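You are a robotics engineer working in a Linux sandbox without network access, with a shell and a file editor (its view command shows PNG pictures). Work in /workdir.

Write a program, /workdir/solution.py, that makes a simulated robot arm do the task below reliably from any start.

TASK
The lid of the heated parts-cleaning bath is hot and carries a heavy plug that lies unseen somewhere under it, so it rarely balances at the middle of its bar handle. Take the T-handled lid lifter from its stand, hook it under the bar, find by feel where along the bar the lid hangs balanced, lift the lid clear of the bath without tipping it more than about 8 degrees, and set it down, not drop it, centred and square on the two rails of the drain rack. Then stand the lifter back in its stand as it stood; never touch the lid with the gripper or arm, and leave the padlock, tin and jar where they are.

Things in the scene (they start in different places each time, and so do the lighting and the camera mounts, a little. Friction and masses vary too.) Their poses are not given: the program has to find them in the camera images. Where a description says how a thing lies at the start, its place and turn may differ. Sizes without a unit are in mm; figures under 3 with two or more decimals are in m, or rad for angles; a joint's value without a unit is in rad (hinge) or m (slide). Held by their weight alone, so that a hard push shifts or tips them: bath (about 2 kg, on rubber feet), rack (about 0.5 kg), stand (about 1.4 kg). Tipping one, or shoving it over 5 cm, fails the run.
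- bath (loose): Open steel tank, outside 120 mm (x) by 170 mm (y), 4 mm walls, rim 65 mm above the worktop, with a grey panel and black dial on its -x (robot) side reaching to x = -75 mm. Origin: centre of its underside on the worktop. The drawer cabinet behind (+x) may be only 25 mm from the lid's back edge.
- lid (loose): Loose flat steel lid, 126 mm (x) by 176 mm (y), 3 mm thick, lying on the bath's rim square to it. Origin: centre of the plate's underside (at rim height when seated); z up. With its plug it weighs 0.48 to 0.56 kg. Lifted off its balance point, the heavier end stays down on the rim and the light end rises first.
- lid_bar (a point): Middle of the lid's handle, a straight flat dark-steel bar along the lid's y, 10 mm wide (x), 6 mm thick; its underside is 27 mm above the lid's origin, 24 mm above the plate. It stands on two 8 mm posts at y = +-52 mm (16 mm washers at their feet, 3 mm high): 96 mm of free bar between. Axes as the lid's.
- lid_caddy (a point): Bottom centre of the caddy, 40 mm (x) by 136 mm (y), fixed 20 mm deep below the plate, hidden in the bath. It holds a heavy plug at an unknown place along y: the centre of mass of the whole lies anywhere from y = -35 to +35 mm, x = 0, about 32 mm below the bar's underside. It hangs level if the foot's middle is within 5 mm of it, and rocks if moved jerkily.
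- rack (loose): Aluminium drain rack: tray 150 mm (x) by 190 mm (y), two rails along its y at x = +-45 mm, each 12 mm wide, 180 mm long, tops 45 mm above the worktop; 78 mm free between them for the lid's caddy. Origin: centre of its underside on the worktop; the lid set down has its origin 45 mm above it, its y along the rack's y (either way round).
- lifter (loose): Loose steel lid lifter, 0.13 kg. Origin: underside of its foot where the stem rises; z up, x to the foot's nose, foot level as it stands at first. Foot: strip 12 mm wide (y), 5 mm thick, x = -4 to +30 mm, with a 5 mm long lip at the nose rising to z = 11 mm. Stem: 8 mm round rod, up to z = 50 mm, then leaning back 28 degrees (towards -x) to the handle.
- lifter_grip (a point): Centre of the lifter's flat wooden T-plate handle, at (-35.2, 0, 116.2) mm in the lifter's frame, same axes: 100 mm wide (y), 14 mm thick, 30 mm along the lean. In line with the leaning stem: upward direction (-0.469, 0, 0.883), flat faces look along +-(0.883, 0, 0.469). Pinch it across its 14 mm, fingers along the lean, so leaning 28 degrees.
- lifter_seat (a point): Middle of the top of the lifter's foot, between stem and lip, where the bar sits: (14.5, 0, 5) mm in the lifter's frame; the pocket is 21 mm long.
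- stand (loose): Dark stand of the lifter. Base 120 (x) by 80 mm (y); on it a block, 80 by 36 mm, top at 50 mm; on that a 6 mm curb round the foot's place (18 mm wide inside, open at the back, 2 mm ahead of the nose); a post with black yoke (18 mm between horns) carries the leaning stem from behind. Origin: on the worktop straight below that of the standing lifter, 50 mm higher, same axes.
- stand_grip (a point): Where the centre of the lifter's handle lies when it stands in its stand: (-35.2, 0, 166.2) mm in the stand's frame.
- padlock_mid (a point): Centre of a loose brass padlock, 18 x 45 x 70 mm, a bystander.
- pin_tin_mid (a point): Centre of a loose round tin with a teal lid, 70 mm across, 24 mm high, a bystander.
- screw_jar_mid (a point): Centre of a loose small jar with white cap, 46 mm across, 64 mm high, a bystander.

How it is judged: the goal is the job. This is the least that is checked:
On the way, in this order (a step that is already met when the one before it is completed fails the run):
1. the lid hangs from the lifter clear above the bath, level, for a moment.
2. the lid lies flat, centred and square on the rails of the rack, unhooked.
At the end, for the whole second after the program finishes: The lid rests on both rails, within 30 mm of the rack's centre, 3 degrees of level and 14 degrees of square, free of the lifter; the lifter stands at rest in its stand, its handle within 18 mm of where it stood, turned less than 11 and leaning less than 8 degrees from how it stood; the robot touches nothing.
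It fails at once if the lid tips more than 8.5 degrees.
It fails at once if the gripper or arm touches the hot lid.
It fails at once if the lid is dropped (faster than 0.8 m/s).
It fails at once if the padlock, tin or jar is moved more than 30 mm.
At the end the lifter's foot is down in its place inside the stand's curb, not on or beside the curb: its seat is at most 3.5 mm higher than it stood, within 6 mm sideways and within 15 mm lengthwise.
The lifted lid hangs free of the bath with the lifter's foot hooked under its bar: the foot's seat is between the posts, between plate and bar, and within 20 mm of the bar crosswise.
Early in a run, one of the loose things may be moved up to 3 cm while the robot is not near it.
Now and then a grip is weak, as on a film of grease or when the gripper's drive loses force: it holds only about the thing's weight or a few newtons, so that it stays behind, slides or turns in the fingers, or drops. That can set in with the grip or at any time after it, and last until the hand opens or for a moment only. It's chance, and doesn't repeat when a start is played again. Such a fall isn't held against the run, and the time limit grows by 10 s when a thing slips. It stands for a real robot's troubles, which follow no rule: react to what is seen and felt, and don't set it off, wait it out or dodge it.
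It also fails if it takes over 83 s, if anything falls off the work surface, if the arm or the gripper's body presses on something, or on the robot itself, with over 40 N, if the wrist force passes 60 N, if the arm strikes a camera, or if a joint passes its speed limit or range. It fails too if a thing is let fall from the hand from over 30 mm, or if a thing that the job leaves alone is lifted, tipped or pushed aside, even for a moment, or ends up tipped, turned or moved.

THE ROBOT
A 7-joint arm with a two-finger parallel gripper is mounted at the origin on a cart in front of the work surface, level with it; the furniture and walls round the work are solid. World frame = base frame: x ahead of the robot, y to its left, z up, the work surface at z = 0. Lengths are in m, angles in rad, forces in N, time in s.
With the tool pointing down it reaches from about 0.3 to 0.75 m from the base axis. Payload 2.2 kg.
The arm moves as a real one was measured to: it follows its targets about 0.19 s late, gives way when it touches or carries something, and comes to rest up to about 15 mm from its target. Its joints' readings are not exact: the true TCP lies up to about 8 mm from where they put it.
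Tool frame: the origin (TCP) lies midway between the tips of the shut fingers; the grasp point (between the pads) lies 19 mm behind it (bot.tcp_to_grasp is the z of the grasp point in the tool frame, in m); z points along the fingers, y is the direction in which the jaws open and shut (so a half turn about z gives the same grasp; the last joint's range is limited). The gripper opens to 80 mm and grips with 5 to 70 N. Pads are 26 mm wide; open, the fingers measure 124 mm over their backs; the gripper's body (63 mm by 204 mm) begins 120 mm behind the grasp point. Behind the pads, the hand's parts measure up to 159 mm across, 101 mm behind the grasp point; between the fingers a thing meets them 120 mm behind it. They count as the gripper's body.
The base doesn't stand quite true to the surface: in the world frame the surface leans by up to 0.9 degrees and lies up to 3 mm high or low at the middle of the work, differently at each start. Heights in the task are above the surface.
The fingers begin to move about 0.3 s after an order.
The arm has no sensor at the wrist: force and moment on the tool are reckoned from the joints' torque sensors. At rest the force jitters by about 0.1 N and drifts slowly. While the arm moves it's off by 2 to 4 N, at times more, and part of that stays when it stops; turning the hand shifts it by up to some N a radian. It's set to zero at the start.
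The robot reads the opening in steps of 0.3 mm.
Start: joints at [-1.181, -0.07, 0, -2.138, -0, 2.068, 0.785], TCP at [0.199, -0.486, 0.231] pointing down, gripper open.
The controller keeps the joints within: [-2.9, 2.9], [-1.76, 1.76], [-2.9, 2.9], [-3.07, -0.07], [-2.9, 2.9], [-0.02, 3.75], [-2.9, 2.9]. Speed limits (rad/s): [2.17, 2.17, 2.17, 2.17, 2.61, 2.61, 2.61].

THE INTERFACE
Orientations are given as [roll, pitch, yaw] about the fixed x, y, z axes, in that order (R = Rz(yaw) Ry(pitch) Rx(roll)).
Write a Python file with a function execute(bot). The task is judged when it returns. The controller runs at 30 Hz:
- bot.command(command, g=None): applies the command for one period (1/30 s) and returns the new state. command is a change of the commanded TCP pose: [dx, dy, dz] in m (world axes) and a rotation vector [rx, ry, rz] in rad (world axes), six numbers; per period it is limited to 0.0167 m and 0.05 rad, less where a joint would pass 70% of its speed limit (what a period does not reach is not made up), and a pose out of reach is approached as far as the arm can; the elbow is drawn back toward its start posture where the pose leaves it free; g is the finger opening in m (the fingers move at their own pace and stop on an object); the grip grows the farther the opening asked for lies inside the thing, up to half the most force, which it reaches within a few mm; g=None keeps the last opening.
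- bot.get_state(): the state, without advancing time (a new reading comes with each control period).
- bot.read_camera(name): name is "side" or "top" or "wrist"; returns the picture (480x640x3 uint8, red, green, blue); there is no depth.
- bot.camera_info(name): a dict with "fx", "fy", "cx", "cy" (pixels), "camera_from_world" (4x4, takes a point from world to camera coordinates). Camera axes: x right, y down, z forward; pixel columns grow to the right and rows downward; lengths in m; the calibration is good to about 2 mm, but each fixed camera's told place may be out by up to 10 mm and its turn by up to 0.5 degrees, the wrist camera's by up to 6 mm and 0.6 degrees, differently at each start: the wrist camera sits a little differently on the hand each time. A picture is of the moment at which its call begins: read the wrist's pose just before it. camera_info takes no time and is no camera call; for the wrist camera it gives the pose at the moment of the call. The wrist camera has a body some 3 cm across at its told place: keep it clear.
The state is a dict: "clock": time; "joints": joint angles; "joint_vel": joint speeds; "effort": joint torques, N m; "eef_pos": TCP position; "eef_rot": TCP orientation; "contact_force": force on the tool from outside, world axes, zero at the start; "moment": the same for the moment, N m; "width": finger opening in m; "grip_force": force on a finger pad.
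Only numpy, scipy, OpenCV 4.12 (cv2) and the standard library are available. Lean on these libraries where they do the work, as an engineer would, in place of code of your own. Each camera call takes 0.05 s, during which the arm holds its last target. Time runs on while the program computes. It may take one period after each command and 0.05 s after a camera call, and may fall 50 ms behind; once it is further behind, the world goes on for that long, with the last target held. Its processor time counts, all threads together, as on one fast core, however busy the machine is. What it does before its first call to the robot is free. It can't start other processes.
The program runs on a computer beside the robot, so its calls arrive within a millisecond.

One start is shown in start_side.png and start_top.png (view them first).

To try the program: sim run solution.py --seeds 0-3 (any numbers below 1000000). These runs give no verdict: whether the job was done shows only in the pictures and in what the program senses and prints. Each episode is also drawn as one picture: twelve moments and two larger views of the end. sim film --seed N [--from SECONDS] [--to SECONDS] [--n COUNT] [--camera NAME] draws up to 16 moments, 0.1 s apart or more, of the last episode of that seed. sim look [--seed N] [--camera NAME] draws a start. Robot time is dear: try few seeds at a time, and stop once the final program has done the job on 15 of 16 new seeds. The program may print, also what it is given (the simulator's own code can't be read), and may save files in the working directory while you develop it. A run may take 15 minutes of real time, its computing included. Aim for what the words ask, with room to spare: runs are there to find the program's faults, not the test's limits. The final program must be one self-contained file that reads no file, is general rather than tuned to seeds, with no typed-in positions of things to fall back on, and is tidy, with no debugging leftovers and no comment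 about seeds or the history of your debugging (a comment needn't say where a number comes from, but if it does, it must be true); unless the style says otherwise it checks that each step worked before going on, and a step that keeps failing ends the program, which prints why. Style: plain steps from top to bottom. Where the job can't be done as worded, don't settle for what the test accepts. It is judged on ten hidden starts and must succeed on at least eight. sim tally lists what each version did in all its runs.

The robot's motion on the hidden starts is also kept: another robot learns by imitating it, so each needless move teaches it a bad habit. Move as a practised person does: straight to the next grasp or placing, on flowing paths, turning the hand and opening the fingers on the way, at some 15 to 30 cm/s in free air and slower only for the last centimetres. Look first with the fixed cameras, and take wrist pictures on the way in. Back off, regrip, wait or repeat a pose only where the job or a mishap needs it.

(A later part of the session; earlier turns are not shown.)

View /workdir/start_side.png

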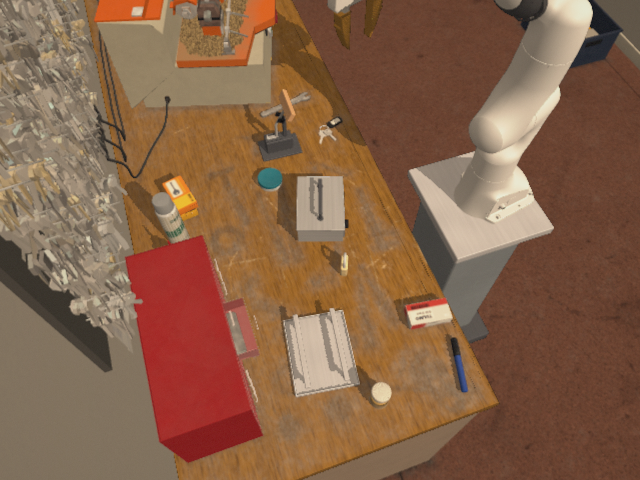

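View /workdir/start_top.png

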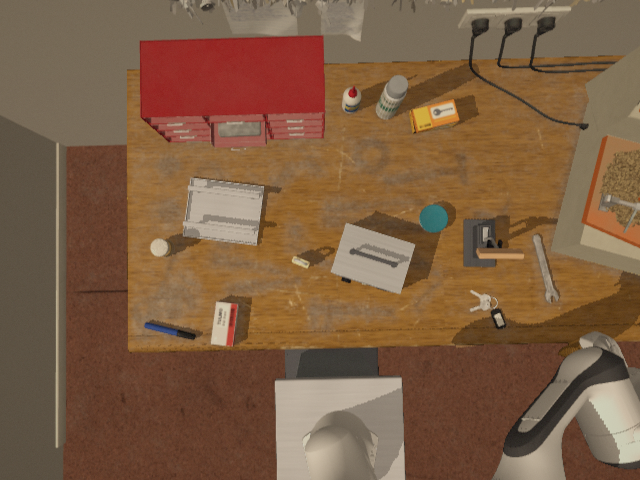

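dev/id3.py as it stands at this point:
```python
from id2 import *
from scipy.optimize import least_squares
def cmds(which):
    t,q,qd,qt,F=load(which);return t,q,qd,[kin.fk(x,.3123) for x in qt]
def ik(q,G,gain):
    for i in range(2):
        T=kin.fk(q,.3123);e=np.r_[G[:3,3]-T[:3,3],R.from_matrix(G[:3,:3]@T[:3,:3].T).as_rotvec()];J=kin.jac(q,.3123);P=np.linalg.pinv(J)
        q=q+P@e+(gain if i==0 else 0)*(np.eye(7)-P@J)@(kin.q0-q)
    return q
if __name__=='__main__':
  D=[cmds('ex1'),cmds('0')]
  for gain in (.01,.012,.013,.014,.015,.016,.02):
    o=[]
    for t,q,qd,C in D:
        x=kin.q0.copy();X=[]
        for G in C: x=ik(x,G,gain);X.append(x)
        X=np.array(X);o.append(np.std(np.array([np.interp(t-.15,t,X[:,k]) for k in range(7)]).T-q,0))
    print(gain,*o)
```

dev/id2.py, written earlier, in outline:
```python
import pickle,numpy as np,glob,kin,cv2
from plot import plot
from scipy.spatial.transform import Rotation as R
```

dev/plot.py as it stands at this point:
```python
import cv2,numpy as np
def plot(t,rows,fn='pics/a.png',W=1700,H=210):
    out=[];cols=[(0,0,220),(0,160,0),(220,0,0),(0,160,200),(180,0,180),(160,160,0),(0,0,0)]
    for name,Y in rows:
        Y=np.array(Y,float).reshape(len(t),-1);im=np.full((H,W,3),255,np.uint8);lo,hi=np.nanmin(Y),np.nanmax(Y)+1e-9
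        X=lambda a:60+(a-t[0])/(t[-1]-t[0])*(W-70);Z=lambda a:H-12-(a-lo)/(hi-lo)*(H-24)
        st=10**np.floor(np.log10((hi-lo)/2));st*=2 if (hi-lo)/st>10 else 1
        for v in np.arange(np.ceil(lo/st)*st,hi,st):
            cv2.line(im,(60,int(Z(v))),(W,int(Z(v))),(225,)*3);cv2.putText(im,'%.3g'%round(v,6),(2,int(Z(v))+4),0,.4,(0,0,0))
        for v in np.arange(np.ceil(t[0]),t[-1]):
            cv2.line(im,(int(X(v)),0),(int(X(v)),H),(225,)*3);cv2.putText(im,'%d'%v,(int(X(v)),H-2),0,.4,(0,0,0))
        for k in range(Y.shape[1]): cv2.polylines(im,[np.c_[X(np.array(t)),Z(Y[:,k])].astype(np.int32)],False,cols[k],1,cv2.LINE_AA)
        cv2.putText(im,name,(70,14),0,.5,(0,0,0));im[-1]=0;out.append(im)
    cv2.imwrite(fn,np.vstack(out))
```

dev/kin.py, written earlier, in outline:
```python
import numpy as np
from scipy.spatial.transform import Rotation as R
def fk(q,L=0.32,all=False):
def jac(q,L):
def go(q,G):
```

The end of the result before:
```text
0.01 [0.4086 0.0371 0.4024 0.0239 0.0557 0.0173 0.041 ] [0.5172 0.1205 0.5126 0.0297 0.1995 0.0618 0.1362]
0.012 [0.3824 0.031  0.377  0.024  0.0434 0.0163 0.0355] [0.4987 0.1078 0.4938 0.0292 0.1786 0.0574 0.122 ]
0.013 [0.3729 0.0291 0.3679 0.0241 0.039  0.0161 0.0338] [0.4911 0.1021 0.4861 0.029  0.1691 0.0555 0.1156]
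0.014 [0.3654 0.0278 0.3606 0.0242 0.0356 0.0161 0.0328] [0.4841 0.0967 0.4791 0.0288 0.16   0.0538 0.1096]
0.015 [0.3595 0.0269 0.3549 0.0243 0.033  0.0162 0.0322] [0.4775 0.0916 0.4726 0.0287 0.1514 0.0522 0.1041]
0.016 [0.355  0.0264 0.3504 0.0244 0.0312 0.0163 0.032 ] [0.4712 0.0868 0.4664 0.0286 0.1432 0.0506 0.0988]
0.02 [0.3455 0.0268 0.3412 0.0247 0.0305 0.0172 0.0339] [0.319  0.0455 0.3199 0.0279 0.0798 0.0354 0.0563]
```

```bash
cd /workdir; cat > dev/id4.py <<'E'
from id3 import *
D=[cmds('ex1'),cmds('0')]
for gain in (.025,.03,.035,.04,.05,.07,.1):
    o=[]
    for t,q,qd,C in D:
        x=kin.q0.copy();X=[]
        for G in C: x=ik(x,G,gain);X.append(x)
        X=np.array(X);o.append(np.std(np.array([np.interp(t-.15,t,X[:,k]) for k in range(7)]).T-q,0))
    print(gain,*o)
for t,q,qd,C in D:
  for i in range(30,len(t),40):
    J=kin.jac(q[i],.3123);n=np.linalg.svd(J)[2][-1];n*=np.sign(n[0]);print(round(t[i],1),n,round(n@qd[i],3),round(n@(kin.q0-q[i]),3),q[i].round(2))
E
python3 dev/id4.py
```

```text
0.025 [0.3438 0.0292 0.3395 0.025  0.0358 0.0184 0.0383] [0.3173 0.0348 0.3181 0.028  0.06   0.0321 0.0478]
0.03 [0.3457 0.0314 0.3414 0.0252 0.0418 0.0194 0.0426] [0.3274 0.0349 0.328  0.0283 0.059  0.0323 0.0496]
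0.035 [0.3484 0.0331 0.3441 0.0254 0.0471 0.0201 0.0463] [0.3358 0.0356 0.3363 0.0285 0.0605 0.0329 0.0522]
0.04 [0.351  0.0343 0.3468 0.0255 0.0517 0.0207 0.0496] [0.3426 0.0362 0.3429 0.0288 0.0627 0.0334 0.0548]
0.05 [0.3552 0.0359 0.351  0.0258 0.0588 0.0214 0.0548] [0.3524 0.0371 0.3526 0.0291 0.0674 0.0344 0.0595]
0.07 [0.3601 0.0372 0.3562 0.026  0.0681 0.0222 0.0618] [0.364  0.0378 0.3642 0.0296 0.0752 0.0357 0.0661]
0.1 [0.3637 0.0377 0.36   0.0262 0.0756 0.0226 0.0675] [0.374  0.0381 0.3742 0.03   0.0834 0.037  0.0723]
1.2 [ 0.7003  0.0075 -0.6756  0.     -0.1853 -0.      0.1369] 0.055 0.013 [-1.05 -0.21  0.05 -2.32 -0.    2.27  0.29]
2.5 [ 0.6373 -0.0218 -0.6343 -0.0136 -0.3538  0.0394  0.2534] -0.003 0.077 [-0.61 -0.31 -0.09 -2.5   0.21  2.58 -1.01]
3.8 [ 0.665  -0.0347 -0.6549 -0.0192 -0.2878  0.0574  0.2031] -0.004 -0.063 [-0.44 -0.25 -0.18 -2.44  0.37  2.58 -1.61]
5.2 [ 0.6998 -0.0121 -0.6992 -0.0103 -0.1173  0.0289  0.0817] -0.034 -0.397 [-0.42 -0.09 -0.15 -2.41  0.5   2.68 -1.7 ]
6.6 [ 0.612   0.0204 -0.638  -0.0206 -0.3771  0.047   0.2706] 0.055 0.233 [-0.41 -0.26  0.16 -2.57  0.3   2.76 -1.16]
8.0 [ 0.4863  0.223  -0.5029  0.0138 -0.551  -0.0369  0.3947] 0.343 0.381 [-0.44 -0.36  0.9  -2.5  -0.14  2.63  0.09]
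9.4 [ 0.6952  0.0976 -0.6765  0.0151 -0.1779 -0.0542  0.1211] 0.132 -0.075 [-0.26 -0.11  0.87 -2.29 -0.49  2.46  0.51]
10.8 [ 0.7083  0.0241 -0.7018  0.0056 -0.0569 -0.0212  0.038 ] 0.281 -0.464 [ 0.03 -0.05  0.58 -2.29 -0.59  2.45  0.59]
12.1 [ 0.7085  0.0132 -0.7032  0.0045 -0.0455 -0.0173  0.0303] 0.174 -0.757 [ 0.24 -0.04  0.37 -2.29 -0.59  2.45  0.6 ]
13.4 [ 0.7089  0.0096 -0.7027  0.0046 -0.0469 -0.0181  0.0311] 0.104 -0.939 [ 0.37 -0.05  0.25 -2.28 -0.59  2.43  0.6 ]
14.8 [ 0.7091  0.0075 -0.7023  0.0048 -0.0489 -0.019   0.0324] 0.063 -1.047 [ 0.45 -0.05  0.18 -2.27 -0.59  2.42  0.6 ]
16.1 [ 0.7091  0.0043 -0.7037  0.0035 -0.0352 -0.0139  0.0232] 0.052 -1.124 [ 0.52 -0.04  0.13 -2.24 -0.59  2.4   0.6 ]
17.4 [ 0.7091  0.003  -0.7037  0.0034 -0.035  -0.0138  0.023 ] 0.021 -1.176 [ 0.54 -0.04  0.08 -2.24 -0.59  2.4   0.6 ]
1.1 [ 0.689   0.008  -0.6632  0.     -0.235  -0.      0.1738] 0.017 0.03 [-1.04 -0.26  0.05 -2.38 -0.    2.31  0.25]
2.5 [ 0.6296 -0.0284 -0.6336 -0.0163 -0.3629  0.0449  0.2594] -0.038 0.068 [-0.57 -0.3  -0.13 -2.52  0.25  2.62 -1.07]
3.9 [ 0.706   0.004  -0.7069  0.0035  0.0336 -0.0101 -0.0229] -0.045 -0.756 [-0.39  0.03 -0.17 -2.33  0.62  2.71 -1.83]
5.2 [ 0.6914  0.0098 -0.6951  0.0179  0.157  -0.0508 -0.1055] -0.061 -0.893 [-0.47  0.12 -0.07 -2.28  0.69  2.76 -1.89]
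6.8 [ 0.6936  0.0052 -0.696   0.0167  0.1485 -0.0462 -0.1005] -0.022 -0.804 [-0.52  0.11 -0.02 -2.29  0.68  2.77 -1.88]
8.2 [ 0.7049  0.0016 -0.6989 -0.0068 -0.0981  0.0198  0.0677] -0.009 -0.253 [-0.51 -0.08  0.06 -2.28  0.39  2.61 -1.47]
9.5 [ 0.4722  0.1525 -0.513  -0.0071 -0.5689  0.0169  0.4081] 0.238 0.521 [-0.42 -0.43  0.66 -2.61  0.07  2.7  -0.34]
10.9 [ 0.7059  0.067  -0.6939  0.0096 -0.0992 -0.0372  0.0659] 0.552 0.212 [-0.44 -0.04  1.11 -2.27 -0.58  2.44  0.64]
12.2 [ 0.7077  0.0221 -0.7038  0.0049 -0.0457 -0.0186  0.0302] 0.348 -0.307 [-0.07 -0.03  0.7  -2.34 -0.66  2.52  0.67]
13.6 [ 0.708   0.0081 -0.7055  0.0026 -0.0241 -0.0104  0.0158] 0.215 -0.665 [ 0.18 -0.02  0.44 -2.32 -0.69  2.5   0.68]
15.0 [ 0.7053 -0.0054 -0.7082 -0.0028  0.0251  0.0108 -0.0162] 0.128 -0.869 [ 0.33  0.03  0.26 -2.27 -0.7   2.51  0.65]
16.4 [ 0.7069 -0.0006 -0.7073 -0.0004  0.0039  0.0016 -0.0025] 0.076 -1.01 [ 0.42  0.    0.17 -2.28 -0.67  2.5   0.63]
17.8 [ 0.7072  0.0001 -0.707   0.0001 -0.0013 -0.0005  0.0009] 0.048 -1.092 [ 0.48 -0.    0.12 -2.28 -0.66  2.49  0.62]
19.3 [ 0.7075  0.0005 -0.7067  0.0007 -0.0065 -0.0027  0.0042] 0.015 -1.142 [ 0.51 -0.01  0.08 -2.27 -0.65  2.48  0.61]
20.6 [ 0.7034 -0.003  -0.7088 -0.0045  0.0424  0.0175 -0.0272] 0.047 -1.151 [ 0.55  0.04  0.07 -2.23 -0.67  2.49  0.64]
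21.9 [ 0.7022 -0.0025 -0.7091 -0.0053  0.0502  0.0211 -0.032 ] 0.021 -1.192 [ 0.58  0.05  0.04 -2.21 -0.67  2.47  0.64]
23.3 [ 0.7033 -0.0017 -0.7089 -0.0044  0.0419  0.0173 -0.0269] 0.01 -1.215 [ 0.6   0.04  0.02 -2.22 -0.66  2.47  0.63]
24.8 [ 0.7045 -0.0011 -0.7087 -0.0031  0.0302  0.0124 -0.0194] 0.003 -1.229 [ 0.6   0.03  0.02 -2.22 -0.65  2.46  0.62]
```

```bash
cd /workdir; cat > dev/model.py <<'E'
import numpy as np,kin
from scipy.spatial.transform import Rotation as R
E3=np.eye(7)[2]
def ik(q,G,gain=.025):
    for i in range(2):
        T=kin.fk(q,.3123);e=np.r_[G[:3,3]-T[:3,3],R.from_matrix(G[:3,:3]@T[:3,:3].T).as_rotvec()];J=kin.jac(q,.3123);P=np.linalg.pinv(J)
        q=q+P@e+(gain if i==0 else 0)*(np.eye(7)-P@J)@(-E3*q[2])
    return q
KQ=np.array([40,30,50,25,35,25,10.]);DQ=np.array([4,6,5,5,3,2,1.])
E
cat > dev/id5.py <<'E'
from id3 import *
from model import *
D=[cmds('ex1'),cmds('0')]
best=None
for gain in (.02,.023,.025,.027,.03):
    o=[];Xs=[]
    for t,q,qd,C in D:
        x=kin.q0.copy();X=[]
        for G in C: x=ik(x,G,gain);X.append(x)
        X=np.array(X);Xs.append(X);o.append(np.std(np.array([np.interp(t-.15,t,X[:,k]) for k in range(7)]).T-q,0))
    print(gain,*o)
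    if best is None or o[0][0]+o[1][0]<best[0]:best=(o[0][0]+o[1][0],Xs)
rows=[]
for (t,q,qd,C),X in zip(D,best[1]):
    m=t<(30 if len(rows)==0 else 16.5);qdd=np.gradient(qd,t,axis=0)
    rows.append((t,q,qd,qdd,X,m,np.array([kin.jac(x,.107) for x in q]),np.array([kin.jac(x,.3123)[5-5:6] for x in q]),np.array([kin.mass(x) for x in q])))
def res(p):
    out=[]
    for t,q,qd,qdd,X,m,Jf,Jt,M in rows:
        e=np.array([np.interp(t-p[0],t,X[:,k]) for k in range(7)]).T-q
        J=Jf+(Jt-Jf)*p[1]
        w=np.einsum('nij,nj->ni',J,e)*np.repeat(p[2:4],3)-np.einsum('nij,nj->ni',J,qd)*np.repeat(p[4:6],3)
        tau=KQ*e-p[6:13]*qd+np.einsum('nji,nj->ni',J,w)-np.einsum('nij,nj->ni',M,qdd)*p[13]-p[14]*qdd-p[15:22]*np.sign(qd)-p[22:29]
        out.append((tau*(abs(qd)>.02)*m[:,None]/np.sqrt(KQ/30)).ravel())
    return np.concatenate(out)
p0=np.r_[.03,0,400,15,37,2,DQ,1,.1,[.5]*7,[0]*7]
r=least_squares(res,p0,x_scale=np.abs(p0)+.05,loss='soft_l1',f_scale=.1);p=r.x
print('delay,pt',p[:2],'Kx',p[2:4],'Dx',p[4:6],'\nDq',p[6:13],'M',p[13:15],'\nf',p[15:22],'\nb',p[22:],np.std(r.fun[r.fun!=0]));np.save('data/p.npy',p)
E
python3 dev/id5.py
```

```text
0.02 [0.0574 0.0219 0.0568 0.025  0.0209 0.0201 0.0335] [0.0366 0.0275 0.0362 0.0273 0.0251 0.0238 0.0377]
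0.023 [0.0385 0.0229 0.039  0.0253 0.0205 0.0211 0.0347] [0.0174 0.0283 0.018  0.0273 0.0254 0.0237 0.0382]
0.025 [0.0456 0.0241 0.0462 0.0254 0.0224 0.0217 0.036 ] [0.0329 0.0289 0.0335 0.0273 0.0265 0.0238 0.0389]
0.027 [0.0601 0.0254 0.0603 0.0256 0.0249 0.0223 0.0375] [0.0509 0.0296 0.0514 0.0273 0.0278 0.0239 0.0396]
0.03 [0.0838 0.0274 0.0836 0.0258 0.0289 0.0231 0.0397] [0.0756 0.0306 0.0758 0.0274 0.03   0.0241 0.0409]
delay,pt [0.1049 0.1357] Kx [14.0474  8.0305] Dx [-5.8057  0.7837] 
Dq [4.4603 5.2905 6.6425 4.3213 2.9864 2.0783 0.8851] M [ 0.2497 -0.0235] 
f [0.2534 0.5095 0.1221 0.3683 0.755  0.5888 0.3147] 
b [ 0.2663 -0.236  -0.0402  0.1806  0.0907  0.0219  0.0087] 0.8219636506872283
```

```bash
cd /workdir; cat > dev/id6.py <<'E'
from id2 import *
from model import *
from scipy.optimize import least_squares
rows=[]
for w,tm in(('ex1',30),('0',16.5)):
    t,q,qd,X,F=load(w);qdd=np.gradient(qd,t,axis=0)
    rows.append((t,q,qd,qdd,X,t<tm,np.array([kin.jac(x,.107) for x in q]),np.array([kin.jac(x,.3123) for x in q]),np.array([kin.mass(x) for x in q])))
def res(p):
    out=[]
    for t,q,qd,qdd,X,m,Jf,Jt,M in rows:
        e=np.array([np.interp(t-p[0],t,X[:,k]) for k in range(7)]).T-q
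        J=Jf+(Jt-Jf)*p[1]
        w=np.einsum('nij,nj->ni',J,e)*np.repeat(p[2:4],3)-np.einsum('nij,nj->ni',J,qd)*np.repeat(p[4:6],3)
        tau=KQ*e-p[6:13]*qd+np.einsum('nji,nj->ni',J,w)-np.einsum('nij,nj->ni',M,qdd)*p[13]-p[14]*qdd-p[15:22]*np.sign(qd)-p[22:29]
        W=(abs(qd)>.02)*m[:,None]*1.;tau[:,0]+=tau[:,2]*.8;W[:,0]*=W[:,2];W[:,2]=0
        out.append((tau*W/np.sqrt(KQ/30)).ravel())
    return np.concatenate(out+[(p[6:13]-DQ)*.2,p[22:]*.5,(p[15:22]-.5)*.5])
for kx in (None,400,750):
  p0=np.r_[.03,0,kx or 400,15,37,2,DQ,1,.1,[.5]*7,[0]*7]
  r=least_squares(lambda p:np.r_[res(p),(p[2]-kx) if kx else 0],p0,x_scale=np.abs(p0)+.05,loss='soft_l1',f_scale=.1);p=r.x
  print('delay,pt',p[:2],'Kx',p[2:4],'Dx',p[4:6],'\nDq',p[6:13],'M',p[13:15],'\nf',p[15:22],'\nb',p[22:],np.std(r.fun[r.fun!=0]),r.cost);np.save(f'data/p{kx}.npy',p)
E
python3 dev/id6.py
```

```text
delay,pt [ 0.1201 -0.2749] Kx [-49.7287   4.2979] Dx [-11.7977   0.42  ] 
Dq [4.6531 4.7327 6.3556 3.8741 2.1358 1.6598 0.6773] M [ 0.0978 -0.0331] 
f [0.1221 0.4631 0.1119 0.3189 0.8513 0.6128 0.2993] 
b [ 0.0787 -0.077   0.0613  0.045   0.0406 -0.0464  0.0209] 0.11902744840076725 13.778165002870963
delay,pt [ 0.068 -0.024] Kx [399.918   15.8284] Dx [39.6865  1.912 ] 
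Dq [2.9478 7.0148 4.0106 5.9423 3.3021 2.2811 1.3627] M [0.9935 0.044 ] 
f [0.6889 1.0146 0.268  0.8101 0.8891 0.6732 0.3962] 
b [ 0.4636 -0.8585  0.2165  0.7579  0.0444  0.2259 -0.0212] 0.23037056419010782 29.991738138641878
delay,pt [ 0.0706 -0.0384] Kx [749.8602  24.244 ] Dx [79.3749  2.7669] 
Dq [-0.3534  7.6523 -0.241   6.5712  2.7533  1.5264  1.4389] M [1.6029 0.0325] 
f [1.1831 1.4065 0.4514 1.1799 0.9052 0.7383 0.4821] 
b [ 0.8369 -1.4272  0.2477  1.2972  0.033   0.4586 -0.0572] 0.39474581348430043 55.8385569286387
```

```bash
cd /workdir; cat > dev/fake.py <<'E'
import numpy as np,kin
from model import *
class Fake:
    def __init__(s,q,fs=1.,bias=1.,seed=0):
        s.q=q.copy();s.qd=np.zeros(7);s.qt=q.copy();s.G=kin.fk(q,.3123);s.t=0;s.h=[(-1,q.copy())];s.log=[];s.load=0
        s.f=np.array([.6,1.0,.5,.8,.89,.67,.4])*fs;s.b=np.array([0,-.6,0,.55,.04,.15,0])*bias;s.lam=np.zeros(7);s.arm=None
    def run(s,T):
        n=round(T*180);h=T/n;Jf=kin.jac(s.q,.107);Jt=kin.jac(s.q,.42);M=kin.mass(s.q)+.05*np.eye(7)
        K=np.diag(KQ)+Jf.T@np.diag([400]*3+[15]*3)@Jf;D=np.diag(DQ)+Jf.T@np.diag([37]*3+[2]*3)@Jf
        A=np.linalg.inv(M+h*D)
        for i in range(n):
            qt=[x for t,x in s.h if t<=s.t-.025][-1]
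            v=A@(M@s.qd+h*(K@(qt-s.q)-s.b-Jt[2]*s.load+s.lam))
            for it in range(8):
                for j in range(7):
                    l=min(s.f[j],max(-s.f[j],s.lam[j]-v[j]/(h*A[j,j])));v+=h*A[:,j]*(l-s.lam[j]);s.lam[j]=l
            s.qd=v;s.q=s.q+h*v;s.t+=h
    def get_state(s):
        T=kin.fk(s.q,.3123);return dict(clock=s.t,joints=s.q.copy(),joint_vel=s.qd.copy(),eef_pos=T[:3,3],eef_rot=R.from_matrix(T[:3,:3]).as_euler('xyz'),contact_force=np.zeros(3),width=.012,grip_force=35)
    def command(s,c,g=None):
        c=np.array(c);c[:3]*=min(1,.0167/(np.linalg.norm(c[:3])+1e-12));c[3:]*=min(1,.05/(np.linalg.norm(c[3:])+1e-12))
        s.G=s.G.copy();s.G[:3,3]+=c[:3];s.G[:3,:3]=R.from_rotvec(c[3:]).as_matrix()@s.G[:3,:3];s.qt=ik(s.qt,s.G,.023)
        s.h=s.h[-6:]+[(s.t,s.qt)];s.run(1/30);st=s.get_state();s.log.append((s.arm.aim.copy() if s.arm else None,st,c));return st
if __name__=='__main__':
    import pickle,glob
    from plot import plot
    log,pics=pickle.load(open(glob.glob('data/run0_*')[0],'rb'));f=Fake(pics[0][1]['joints']);P=[]
    for l in log:
        d=l[1]['clock']-1/30-f.t
        if d>.004:f.run(d)
        P.append(f.command(l[2])['eef_pos'])
    t=np.array([l[1]['clock'] for l in log]);ref=np.array([l[0][:3,3] for l in log]);rd=np.array([np.interp(t-.19,t,ref[:,k]) for k in range(3)]).T;Y=np.array([l[1]['eef_pos'] for l in log]);P=np.array(P)
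    plot(t,[('xyz'[k],np.c_[(Y-rd)[:,k],(P-rd)[:,k]]*1e3) for k in range(3)],H=300)
E
python3 dev/fake.py
```

View /workdir/pics/a.png

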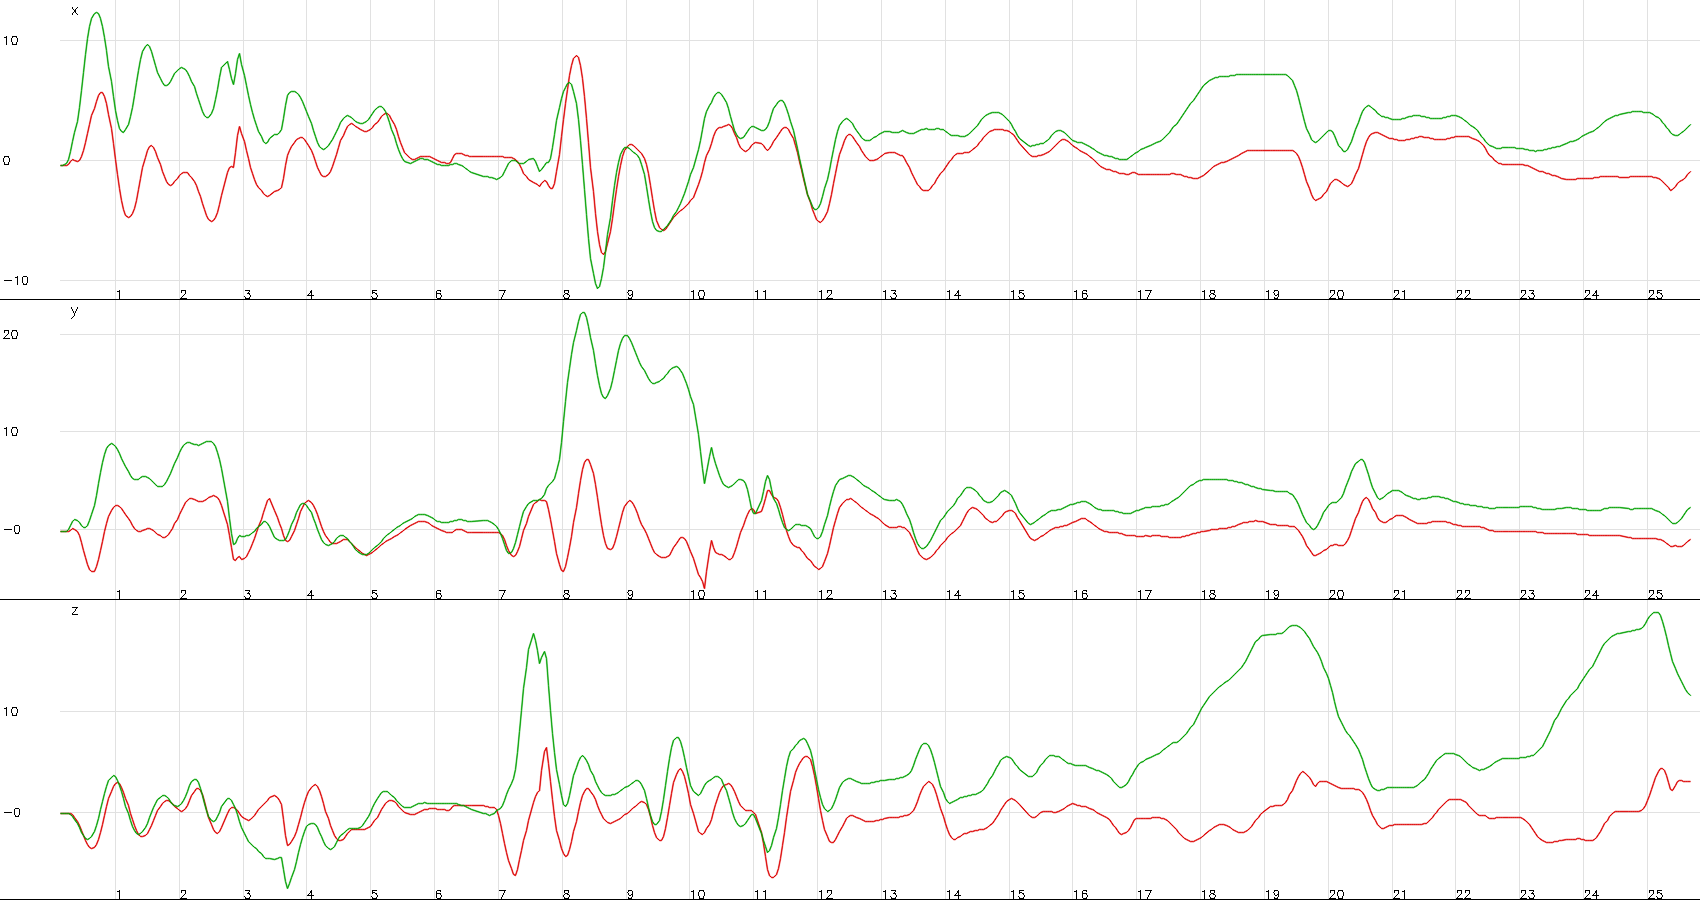

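```bash
cd /workdir; sed -i 's/s.t-.025\]/s.t-.08]/' dev/fake.py; cat > dev/arm.py <<'E'
PERIOD = 1 / 30
LINKS = ((0, 0.333, 0), (0, 0, -90), (0, 0.316, 90), (0.0825, 0, 90), (-0.0825, 0.384, -90), (0, 0, 90), (0.088, 0.107, 90))
JOINT_SPRING = np.diag([40, 30, 50, 25, 35, 25, 10])
FLANGE_SPRING = np.diag([400, 400, 400, 15, 15, 15])
FRICTION = np.array([0.6, 1.0, 0.5, 0.8, 0.9, 0.65, 0.4])
P=dict(kp=.5,ki=2.5,kd=.05,ff=.8,eps=.01,ke=3,lag=.2,sm=.5,ka=0.,kpr=.5,kir=2.5)

def jacobians(joints, *points):
    T, axes, origins = np.eye(4), [], []
    for (a, d, twist), q in zip(LINKS, joints):
        c,s,ca,sa=np.cos(q),np.sin(q),np.cos(twist*DEG),np.sin(twist*DEG)
        T=T@np.array([[c,-s,0,a],[s*ca,c*ca,-sa,-d*sa],[s*sa,c*sa,ca,d*ca],[0,0,0,1]])
        axes.append(T[:3, 2])
        origins.append(T[:3, 3])
    return [np.c_[np.cross(axes, p - np.array(origins)), axes].T for p in (origins[-1], *points)]

class Arm:
    def __init__(self, bot):
        self.bot = bot
        self.state = bot.get_state()
        self.tcp = tcp_pose(self.state)
        self.aim = self.tcp.copy()
        self.velocity = np.zeros(6)
        self.trail = [np.r_[self.state["clock"], np.zeros(6)]]
        self.integral = np.zeros(6)
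        self.trim = np.zeros(6)
        self.rub = np.zeros(7)
        self.opening = None
        self.load = 0

    def tick(self):
        step = self.velocity * PERIOD
        trail = np.array(self.trail)
        then = self.state["clock"] - P['lag'] - np.array([-.07,-.025,.025,.07])
        past = np.array([np.interp(then, trail[:, 0], column) for column in trail.T[1:]])
        error = gap(self.aim, self.tcp) - (trail[-1, 1:] - past.mean(1))
        flange, J, hook = jacobians(self.state["joints"], self.tcp[:3, 3], apply(self.tcp, np.array([0, -.01, .1])))
        rate = (past[:,0]-past[:,3])/.14 - J @ self.state["joint_vel"]
        self.integral += np.repeat((P['ki'],P['kir']),3) * PERIOD * error
        back = np.linalg.pinv(J)
        qd=self.state["joint_vel"]
        wanted = back @ (self.velocity + P['ke'] * error) + qd - back @ J @ qd
        self.rub += P['sm'] * (np.tanh(wanted / P['eps']) - self.rub) * (np.minimum(1,np.abs(wanted)/P['eps']) if P.get('keep') else 1)
        torque = P['ff'] * FRICTION * self.rub + hook[2] * self.load
        trim = self.integral + np.repeat((P['kp'],P['kpr']),3) * error + P['kd'] * rate + J @ np.linalg.solve(JOINT_SPRING + flange.T @ FLANGE_SPRING @ flange, torque)
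        self.aim = nudged(self.aim, step)
        change=trim-self.trim
        for k,lim in((slice(0,3),.004),(slice(3,6),.012)): change[k]*=min(1,lim/(np.linalg.norm(change[k])+1e-9))
        self.state = self.bot.command(step + change, self.opening)
        self.trim += change
        self.tcp = tcp_pose(self.state)
        now = self.state["clock"]
        self.trail = self.trail[-30:] + [np.r_[now - PERIOD + 1e-4, trail[-1, 1:]], np.r_[now, trail[-1, 1:] + step]]

    def glide(self, goal, speed=0.25, blend=0.0, ramp=0.35, turn=1.1):
        scale = np.repeat((speed, turn), 3)
        while True:
            way = gap(goal, self.aim)
            left = np.linalg.norm(way / scale)
            if left < 1e-3 or (np.linalg.norm(way[:3]) < blend and np.linalg.norm(way[3:]) < 6*blend):
                break
            change = (way / left * min(1, np.sqrt(1.6 * left / ramp), left / PERIOD) - self.velocity) / scale
            limit = max(1, np.linalg.norm(self.velocity / scale)) * PERIOD / ramp
            self.velocity += change * scale * min(1, limit / (np.linalg.norm(change) + 1e-9))
            self.tick()
        if not blend:
            self.velocity[:] = 0

    def hold(self, seconds):
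        self.velocity[:] = 0
        for _ in range(round(seconds / PERIOD)):
            self.tick()

def nudged(T, step):
    moved = pose(turn=step[3:]) @ T
    moved[:3, 3] = T[:3, 3] + step[:3]
    return moved
E
cat > dev/tune.py <<'E'
import os;os.environ['OPENBLAS_NUM_THREADS']='1'
exec(open('dev/vis.py').read()+open('dev/arm.py').read())
from fake import Fake
import kin,sys
GR=HANDLE@np.array([[0,1,0,0],[1,0,0,0],[0,0,-1,-.0189],[0,0,0,1.]])
def trial(p,case,show=False):
    P.update(p);fs,S,L=[(1,(.574,-.304,-.07),(.576,.256,-.35)),(.8,(.47,-.39,-.4),(.47,0,.2)),(1.2,(.66,-.15,-.2),(.52,.33,0))][case]
    f=Fake(kin.q0,fs);a=Arm(f);f.arm=a;S=pose((*S[:2],.05),(0,0,S[2]));L=pose((*L[:2],.065),(0,0,L[2]));marks=[]
    at=lambda x,y,z:L@pose((x*MM,y*MM,z*MM))@GR
    def fine(G,v,h=.4):
        t=f.t;a.glide(G,v);a.hold(h);marks.append((t+.25,f.t))
    a.glide(S@GR@pose((0,0,-.11)),blend=.02);f.run(.07);a.glide(S@GR@pose((0,0,-.04)),.12,blend=.012);f.run(.05);fine(S@GR,.08,.8)
    f.load=1.3;a.load=1.3
    a.glide(pose((0,0,.03))@S@GR,.1,blend=.01);a.glide(pose((.015,0,.09))@S@GR,.2,blend=.02)
    a.glide(at(-55,0,65),blend=.02);f.run(.07);a.glide(at(-48,0,20),.1,blend=.006);f.run(.05);fine(at(-43,0,9.5),.05,.2)
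    fine(at(-14.5,0,9.5),.05,.1);fine(at(-14.5,0,17),.03,.1);fine(at(-14.5,0,26),.015);fine(at(-14.5,0,17),.03,.1);fine(at(-14.5,20,17),.04,.1);fine(at(-14.5,20,26),.015,.8)
    t=np.array([l[1]['clock'] for l in f.log]);ft=np.array([0,-.01,.1])
    ref=np.array([apply(l[0],ft) for l in f.log]);Y=np.array([apply(tcp_pose(l[1]),ft) for l in f.log])
    e=(Y-np.array([np.mean([np.interp(t-P['lag']-d,t,ref[:,k]) for d in(-.05,0,.05)],0) for k in range(3)]).T)*1e3;m=np.zeros(len(t),bool)
    for x,y in marks:m|=(t>x)&(t<y)
    n=np.linalg.norm(e,axis=1);c=np.array([l[2] for l in f.log]);rough=np.sqrt((np.diff(c[m][:,:3],axis=0)**2).sum(1).mean())*1e3
    if show:
        from plot import plot;plot(t,[('err',np.clip(e,-6,6)),('z',np.c_[Y[:,2],ref[:,2]]),('speed',np.linalg.norm(np.gradient(Y,t,axis=0),axis=1)),('cmd',c[:,:3]*1e3)],H=300)
    return np.array([(n[m]**3).mean()**(1/3),n[m].max(),np.sqrt((n[~m]**2).mean()),rough])
def cost(p):
    r=np.mean([trial(p,c) for c in range(3)],0);return r[0]+.15*r[2]+.8*r[3],r
if __name__=='__main__':
    from multiprocessing import Pool
    rng=np.random.default_rng(0);base=dict(P,keep=0)
    with Pool(4) as pool:
        L=[dict(base,ff=0,kp=.6,ki=4.5,kpr=.6,kir=4.5,kd=0),dict(base,ff=0),base,dict(base,keep=1)]
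        for p,r in zip(L,pool.map(cost,L)):print(r)
        keys=['kp','ki','kd','ff','eps','ke','lag','sm','kpr','kir']
        for keep in (0,1):
          mu=np.log([base[k] for k in keys]);sd=np.array([.6,.5,.7,.2,.8,.7,.08,.4,.6,.6])
          for g in range(7):
            X=mu+sd*rng.normal(size=(24,len(keys)));X[:,7]=np.minimum(X[:,7],0);r=pool.map(cost,[dict(zip(keys,np.exp(x)),keep=keep) for x in X]);o=np.argsort([a[0] for a in r])[:6]
            mu=X[o].mean(0);sd=.6*sd+.4*X[o].std(0);print(keep,r[o[0]],dict(zip(keys,np.exp(mu).round(3).tolist())),flush=True)
E
time python3 dev/tune.py
```

```text
(np.float64(4.057474613506039), array([3.29266407, 7.01035524, 3.77683982, 0.24785571]))
(np.float64(4.094201178960382), array([3.3016953 , 6.71515793, 4.05214709, 0.23085477]))
(np.float64(2.418835751407515), array([1.51378927, 3.01218093, 2.81429685, 0.60362744]))
(np.float64(2.3112315456769585), array([1.45439509, 2.94816843, 2.78748743, 0.54839168]))
0 (np.float64(2.346544831357194), array([1.45293892, 3.17501872, 2.75991622, 0.59952309])) {'kp': 0.465, 'ki': 2.888, 'kd': 0.058, 'ff': 0.87, 'eps': 0.011, 'ke': 2.927, 'lag': 0.184, 'sm': 0.447, 'kpr': 0.252, 'kir': 2.503}
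0 (np.float64(2.185408821366008), array([1.29696494, 2.90443314, 1.94440833, 0.74597829])) {'kp': 0.412, 'ki': 2.135, 'kd': 0.067, 'ff': 0.947, 'eps': 0.009, 'ke': 4.014, 'lag': 0.183, 'sm': 0.375, 'kpr': 0.169, 'kir': 2.703}
0 (np.float64(2.0968269270988915), array([1.25026262, 2.72928853, 2.33197165, 0.62096069])) {'kp': 0.718, 'ki': 1.953, 'kd': 0.071, 'ff': 0.912, 'eps': 0.007, 'ke': 4.244, 'lag': 0.181, 'sm': 0.324, 'kpr': 0.177, 'kir': 2.664}
0 (np.float64(2.082837693662529), array([1.20607502, 2.88806846, 2.28674097, 0.66718942])) {'kp': 0.721, 'ki': 2.333, 'kd': 0.061, 'ff': 0.928, 'eps': 0.007, 'ke': 3.724, 'lag': 0.176, 'sm': 0.309, 'kpr': 0.146, 'kir': 2.401}
0 (np.float64(2.0495579588071675), array([1.18456741, 2.66944746, 2.02418748, 0.70170304])) {'kp': 0.735, 'ki': 2.324, 'kd': 0.057, 'ff': 0.974, 'eps': 0.007, 'ke': 3.46, 'lag': 0.179, 'sm': 0.326, 'kpr': 0.26, 'kir': 3.387}
0 (np.float64(2.066060055745407), array([1.226709  , 2.85570272, 1.99908946, 0.67435955])) {'kp': 0.822, 'ki': 2.482, 'kd': 0.076, 'ff': 0.992, 'eps': 0.009, 'ke': 2.722, 'lag': 0.178, 'sm': 0.311, 'kpr': 0.3, 'kir': 3.391}
0 (np.float64(1.9995652865735274), array([1.27117789, 2.80735179, 2.07386404, 0.52163474])) {'kp': 0.825, 'ki': 2.672, 'kd': 0.087, 'ff': 1.01, 'eps': 0.009, 'ke': 2.488, 'lag': 0.181, 'sm': 0.287, 'kpr': 0.225, 'kir': 3.229}
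1 (np.float64(2.220510781026073), array([1.33934286, 2.92842226, 2.30550278, 0.66917813])) {'kp': 0.418, 'ki': 2.5, 'kd': 0.067, 'ff': 0.82, 'eps': 0.008, 'ke': 3.642, 'lag': 0.195, 'sm': 0.458, 'kpr': 0.511, 'kir': 3.193}
1 (np.float64(2.2467734151032417), array([1.43667798, 3.39582526, 2.59791403, 0.52551041])) {'kp': 0.477, 'ki': 2.871, 'kd': 0.053, 'ff': 0.833, 'eps': 0.009, 'ke': 5.51, 'lag': 0.192, 'sm': 0.406, 'kpr': 0.367, 'kir': 3.614}
1 (np.float64(2.2169676944988237), array([1.25145938, 2.92782138, 2.33534833, 0.76900758])) {'kp': 0.403, 'ki': 3.273, 'kd': 0.065, 'ff': 0.939, 'eps': 0.009, 'ke': 5.141, 'lag': 0.19, 'sm': 0.467, 'kpr': 0.41, 'kir': 2.399}
1 (np.float64(2.101714473459396), array([1.39627981, 3.06282462, 2.36829206, 0.43773857])) {'kp': 0.591, 'ki': 3.358, 'kd': 0.077, 'ff': 0.951, 'eps': 0.008, 'ke': 3.641, 'lag': 0.186, 'sm': 0.36, 'kpr': 0.464, 'kir': 2.194}
1 (np.float64(2.1041669134524503), array([1.32909791, 3.05914346, 2.13084127, 0.56930352])) {'kp': 0.71, 'ki': 3.048, 'kd': 0.072, 'ff': 0.873, 'eps': 0.007, 'ke': 3.557, 'lag': 0.184, 'sm': 0.346, 'kpr': 0.44, 'kir': 1.795}
1 (np.float64(2.063412520733638), array([1.1270524 , 2.64108208, 2.17881625, 0.76192211])) {'kp': 0.74, 'ki': 3.015, 'kd': 0.076, 'ff': 0.874, 'eps': 0.008, 'ke': 4.424, 'lag': 0.185, 'sm': 0.357, 'kpr': 0.417, 'kir': 1.696}
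1 (np.float64(2.0136763866250442), array([1.23005172, 2.59834185, 2.0658254 , 0.59218857])) {'kp': 0.765, 'ki': 3.059, 'kd': 0.074, 'ff': 0.93, 'eps': 0.011, 'ke': 4.103, 'lag': 0.187, 'sm': 0.365, 'kpr': 0.395, 'kir': 2.034}

real	11m59.745s
user	45m23.061s
sys	0m1.108s
```

```bash
cd /workdir; mkdir -p data/looks; for s in $(seq 100 139); do f=$(sim look --seed $s --camera top | awk '{print $2}'); mv $f data/looks/t$s.png; done
cat > dev/reach.py <<'E'
exec(open('dev/vis.py').read())
import kin,model,pickle,glob,v0
np.set_printoptions(precision=2,suppress=True,linewidth=150)
GR=HANDLE@np.array([[0,1,0,0],[1,0,0,0],[0,0,-1,-.0189],[0,0,0,1.]])
def sol(x,y,yaw,dx,z):
    G=pose((x,y,z),(0,0,yaw))@pose((dx,0,0))@GR;q=np.array([0,-.3,0,-2.6,0,2.8,-.8])
    for i in range(30):q=model.ik(q,G,.5)
    return q
for x in(.42,.44,.46,.48):print(x,sol(x,0,0,-.043,.075),sol(x,0,0,-.05,.13)[3],sol(x,0,0,-.043,.055)[3])
d=pickle.load(open('data/s0.pkl','rb'));sift=cv2.SIFT_create();m=np.zeros((480,640),np.uint8);m[90:345,135:560]=255
k0,d0=sift.detectAndCompute(d['top'],m)
for f in sorted(glob.glob('data/looks/*'))+['start_top.png']:
    im=cv2.imread(f)[...,::-1].copy();k,dd=sift.detectAndCompute(im,m);M=cv2.BFMatcher(crossCheck=True).match(dd,d0)
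    H,_=cv2.findHomography(np.float32([k[a.queryIdx].pt for a in M]),np.float32([k0[a.trainIdx].pt for a in M]),cv2.RANSAC,1.5)
    w=cv2.warpPerspective(im,H,(640,480));pickle.dump(dict(top=w,top_info=d['top_info']),open('data/w_'+f.split('/')[-1][:-4]+'.pkl','wb'))
    l=v0.find(w,d['top_info'],'lid');s=v0.find(w,d['top_info'],'stand');print(f[-8:],np.array(l),'q4',sol(*l[1:],-.043,.075)[3].round(2),np.array(s),sol(*s[1:],0,.05)[[3,6]])
E
python3 dev/reach.py
```

```text
0.42 [-0.   -1.07  0.   -3.24  0.    2.66 -0.79] -3.1455614910757697 -3.2682291506144687
0.44 [-0.   -0.92  0.   -3.18  0.    2.75 -0.79] -3.1022697495566702 -3.2093945495706264
0.46 [-0.   -0.8   0.   -3.13  0.    2.81 -0.79] -3.0561520383262204 -3.150718434538687
0.48 [-0.   -0.7   0.   -3.07  0.    2.86 -0.79] -3.0077165025777783 -3.0919795758581574
t100.png [ 1.14  0.56  0.37 -0.14] q4 -2.22 [ 0.7   0.59 -0.18  0.  ] [-2.48 -1.67]
t101.png [ 1.21  0.56 -0.02 -0.28] q4 -2.79 [ 0.76  0.55 -0.32 -0.28] [-2.43 -1.55]
t102.png [1.02 0.61 0.3  0.07] q4 -2.36 [ 0.76  0.61 -0.29 -0.07] [-2.27 -1.73]
t103.png [1.14 0.63 0.05 0.07] q4 -2.62 [ 0.76  0.53 -0.37 -0.35] [-2.39 -1.56]
t104.png [ 1.08  0.54  0.35 -0.07] q4 -2.36 [ 0.75  0.54 -0.3  -0.28] [-2.48 -1.5 ]
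t105.png [ 1.17  0.55  0.29 -0.21] q4 -2.38 [ 0.76  0.52 -0.37 -0.28] [-2.39 -1.7 ]
t106.png [ 1.15  0.65 -0.08  0.07] q4 -2.51 [ 0.76  0.54 -0.34 -0.14] [-2.36 -1.86]
t107.png [1.2  0.54 0.16 0.14] q4 -2.81 [ 0.74  0.48 -0.34 -0.35] [-2.58 -1.6 ]
t108.png [ 1.15  0.63  0.19 -0.14] q4 -2.41 [ 0.74  0.55 -0.31 -0.28] [-2.45 -1.51]
t109.png [ 1.2   0.49  0.02 -0.21] q4 -2.99 [ 0.73  0.49 -0.24 -0.07] [-2.66 -1.87]
t110.png [ 1.23  0.55 -0.12  0.14] q4 -2.75 [ 0.73  0.54 -0.3  -0.28] [-2.5  -1.49]
t111.png [1.17 0.64 0.16 0.14] q4 -2.51 [ 0.75  0.59 -0.38 -0.35] [-2.22 -1.38]
t112.png [1.1  0.66 0.24 0.  ] q4 -2.29 [ 0.7   0.55 -0.2  -0.35] [-2.65 -0.81]
t113.png [ 1.18  0.53  0.14 -0.21] q4 -2.72 [ 0.77  0.55 -0.3  -0.07] [-2.39 -1.88]
t114.png [ 1.24  0.49 -0.15  0.07] q4 -2.88 [ 0.76  0.52 -0.34 -0.07] [-2.4  -1.99]
t115.png [ 1.23  0.54 -0.02  0.  ] q4 -2.9 [ 0.73  0.57 -0.23 -0.21] [-2.52 -1.38]
t116.png [ 1.21  0.5   0.18 -0.14] q4 -2.77 [ 0.71  0.53 -0.23 -0.07] [-2.59 -1.78]
t117.png [1.15 0.55 0.19 0.  ] q4 -2.68 [ 0.74  0.6  -0.25 -0.14] [-2.39 -1.53]
t118.png [ 1.13  0.61 -0.07 -0.42] q4 -2.61 [ 0.78  0.55 -0.4  -0.21] [-2.25 -1.8 ]
t119.png [ 1.01  0.59  0.28 -0.35] q4 -2.22 [ 0.75  0.5  -0.27 -0.42] [-2.68 -1.08]
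t120.png [ 1.18  0.56  0.15 -0.28] q4 -2.59 [ 0.75  0.52 -0.31 -0.21] [-2.5  -1.72]
t121.png [ 1.18  0.51  0.18 -0.21] q4 -2.7 [ 0.79  0.58 -0.38 -0.14] [-2.19 -1.82]
t122.png [ 1.14  0.59  0.12 -0.07] q4 -2.64 [ 0.72  0.5  -0.36 -0.35] [-2.5 -1.6]
t123.png [ 1.14  0.58 -0.12 -0.28] q4 -2.72 [ 0.78  0.52 -0.38 -0.07] [-2.3  -2.05]
t124.png [ 1.21  0.56 -0.01 -0.07] q4 -2.82 [ 0.73  0.48 -0.28 -0.14] [-2.66 -1.87]
t125.png [ 1.11  0.58  0.36 -0.28] q4 -2.1 [ 0.64  0.63 -0.25 -0.35] [-2.33 -0.88]
t126.png [1.13 0.49 0.35 0.28] q4 -2.62 [ 0.76  0.5  -0.3  -0.42] [-2.63 -1.2 ]
t127.png [1.12 0.58 0.26 0.  ] q4 -2.49 [ 0.74  0.52 -0.21 -0.21] [-2.69 -1.39]
t128.png [1.17 0.55 0.01 0.14] q4 -2.86 [ 0.76  0.58 -0.34 -0.07] [-2.24 -1.87]
t129.png [1.22 0.6  0.02 0.49] q4 -2.59 [ 0.75  0.48 -0.27 -0.14] [-2.66 -1.84]
t130.png [ 1.19  0.56 -0.06 -0.07] q4 -2.82 [ 0.75  0.51 -0.33 -0.21] [-2.48 -1.79]
t131.png [1.12 0.55 0.31 0.21] q4 -2.54 [ 0.73  0.55 -0.26 -0.07] [-2.48 -1.8 ]
t132.png [ 1.14  0.62 -0.03  0.35] q4 -2.54 [ 0.76  0.6  -0.35 -0.14] [-2.19 -1.73]
t133.png [1.14 0.6  0.23 0.14] q4 -2.55 [ 0.75  0.47 -0.32 -0.14] [-2.56 -1.98]
t134.png [ 1.26  0.49  0.02 -0.07] q4 -3.04 [ 0.7   0.46 -0.22 -0.35] [-2.87 -1.11]
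t135.png [ 1.22  0.57  0.15 -0.21] q4 -2.6 [ 0.71  0.65 -0.2  -0.07] [-2.29 -1.42]
t136.png [ 1.15  0.48  0.3  -0.14] q4 -2.56 [ 0.72  0.53 -0.17 -0.14] [-2.71 -1.4 ]
t137.png [ 1.17  0.59  0.24 -0.07] q4 -2.46 [ 0.75  0.54 -0.23 -0.14] [-2.57 -1.61]
t138.png [1.1  0.59 0.24 0.42] q4 -2.61 [ 0.69  0.57 -0.39 -0.35] [-2.26 -1.48]
t139.png [ 1.14  0.52  0.32 -0.28] q4 -2.35 [ 0.75  0.57 -0.33 -0.14] [-2.31 -1.77]
_top.png [ 1.26  0.45 -0.09 -0.35] q4 -3.11 [ 0.77  0.48 -0.36 -0.07] [-2.42 -2.1 ]
```

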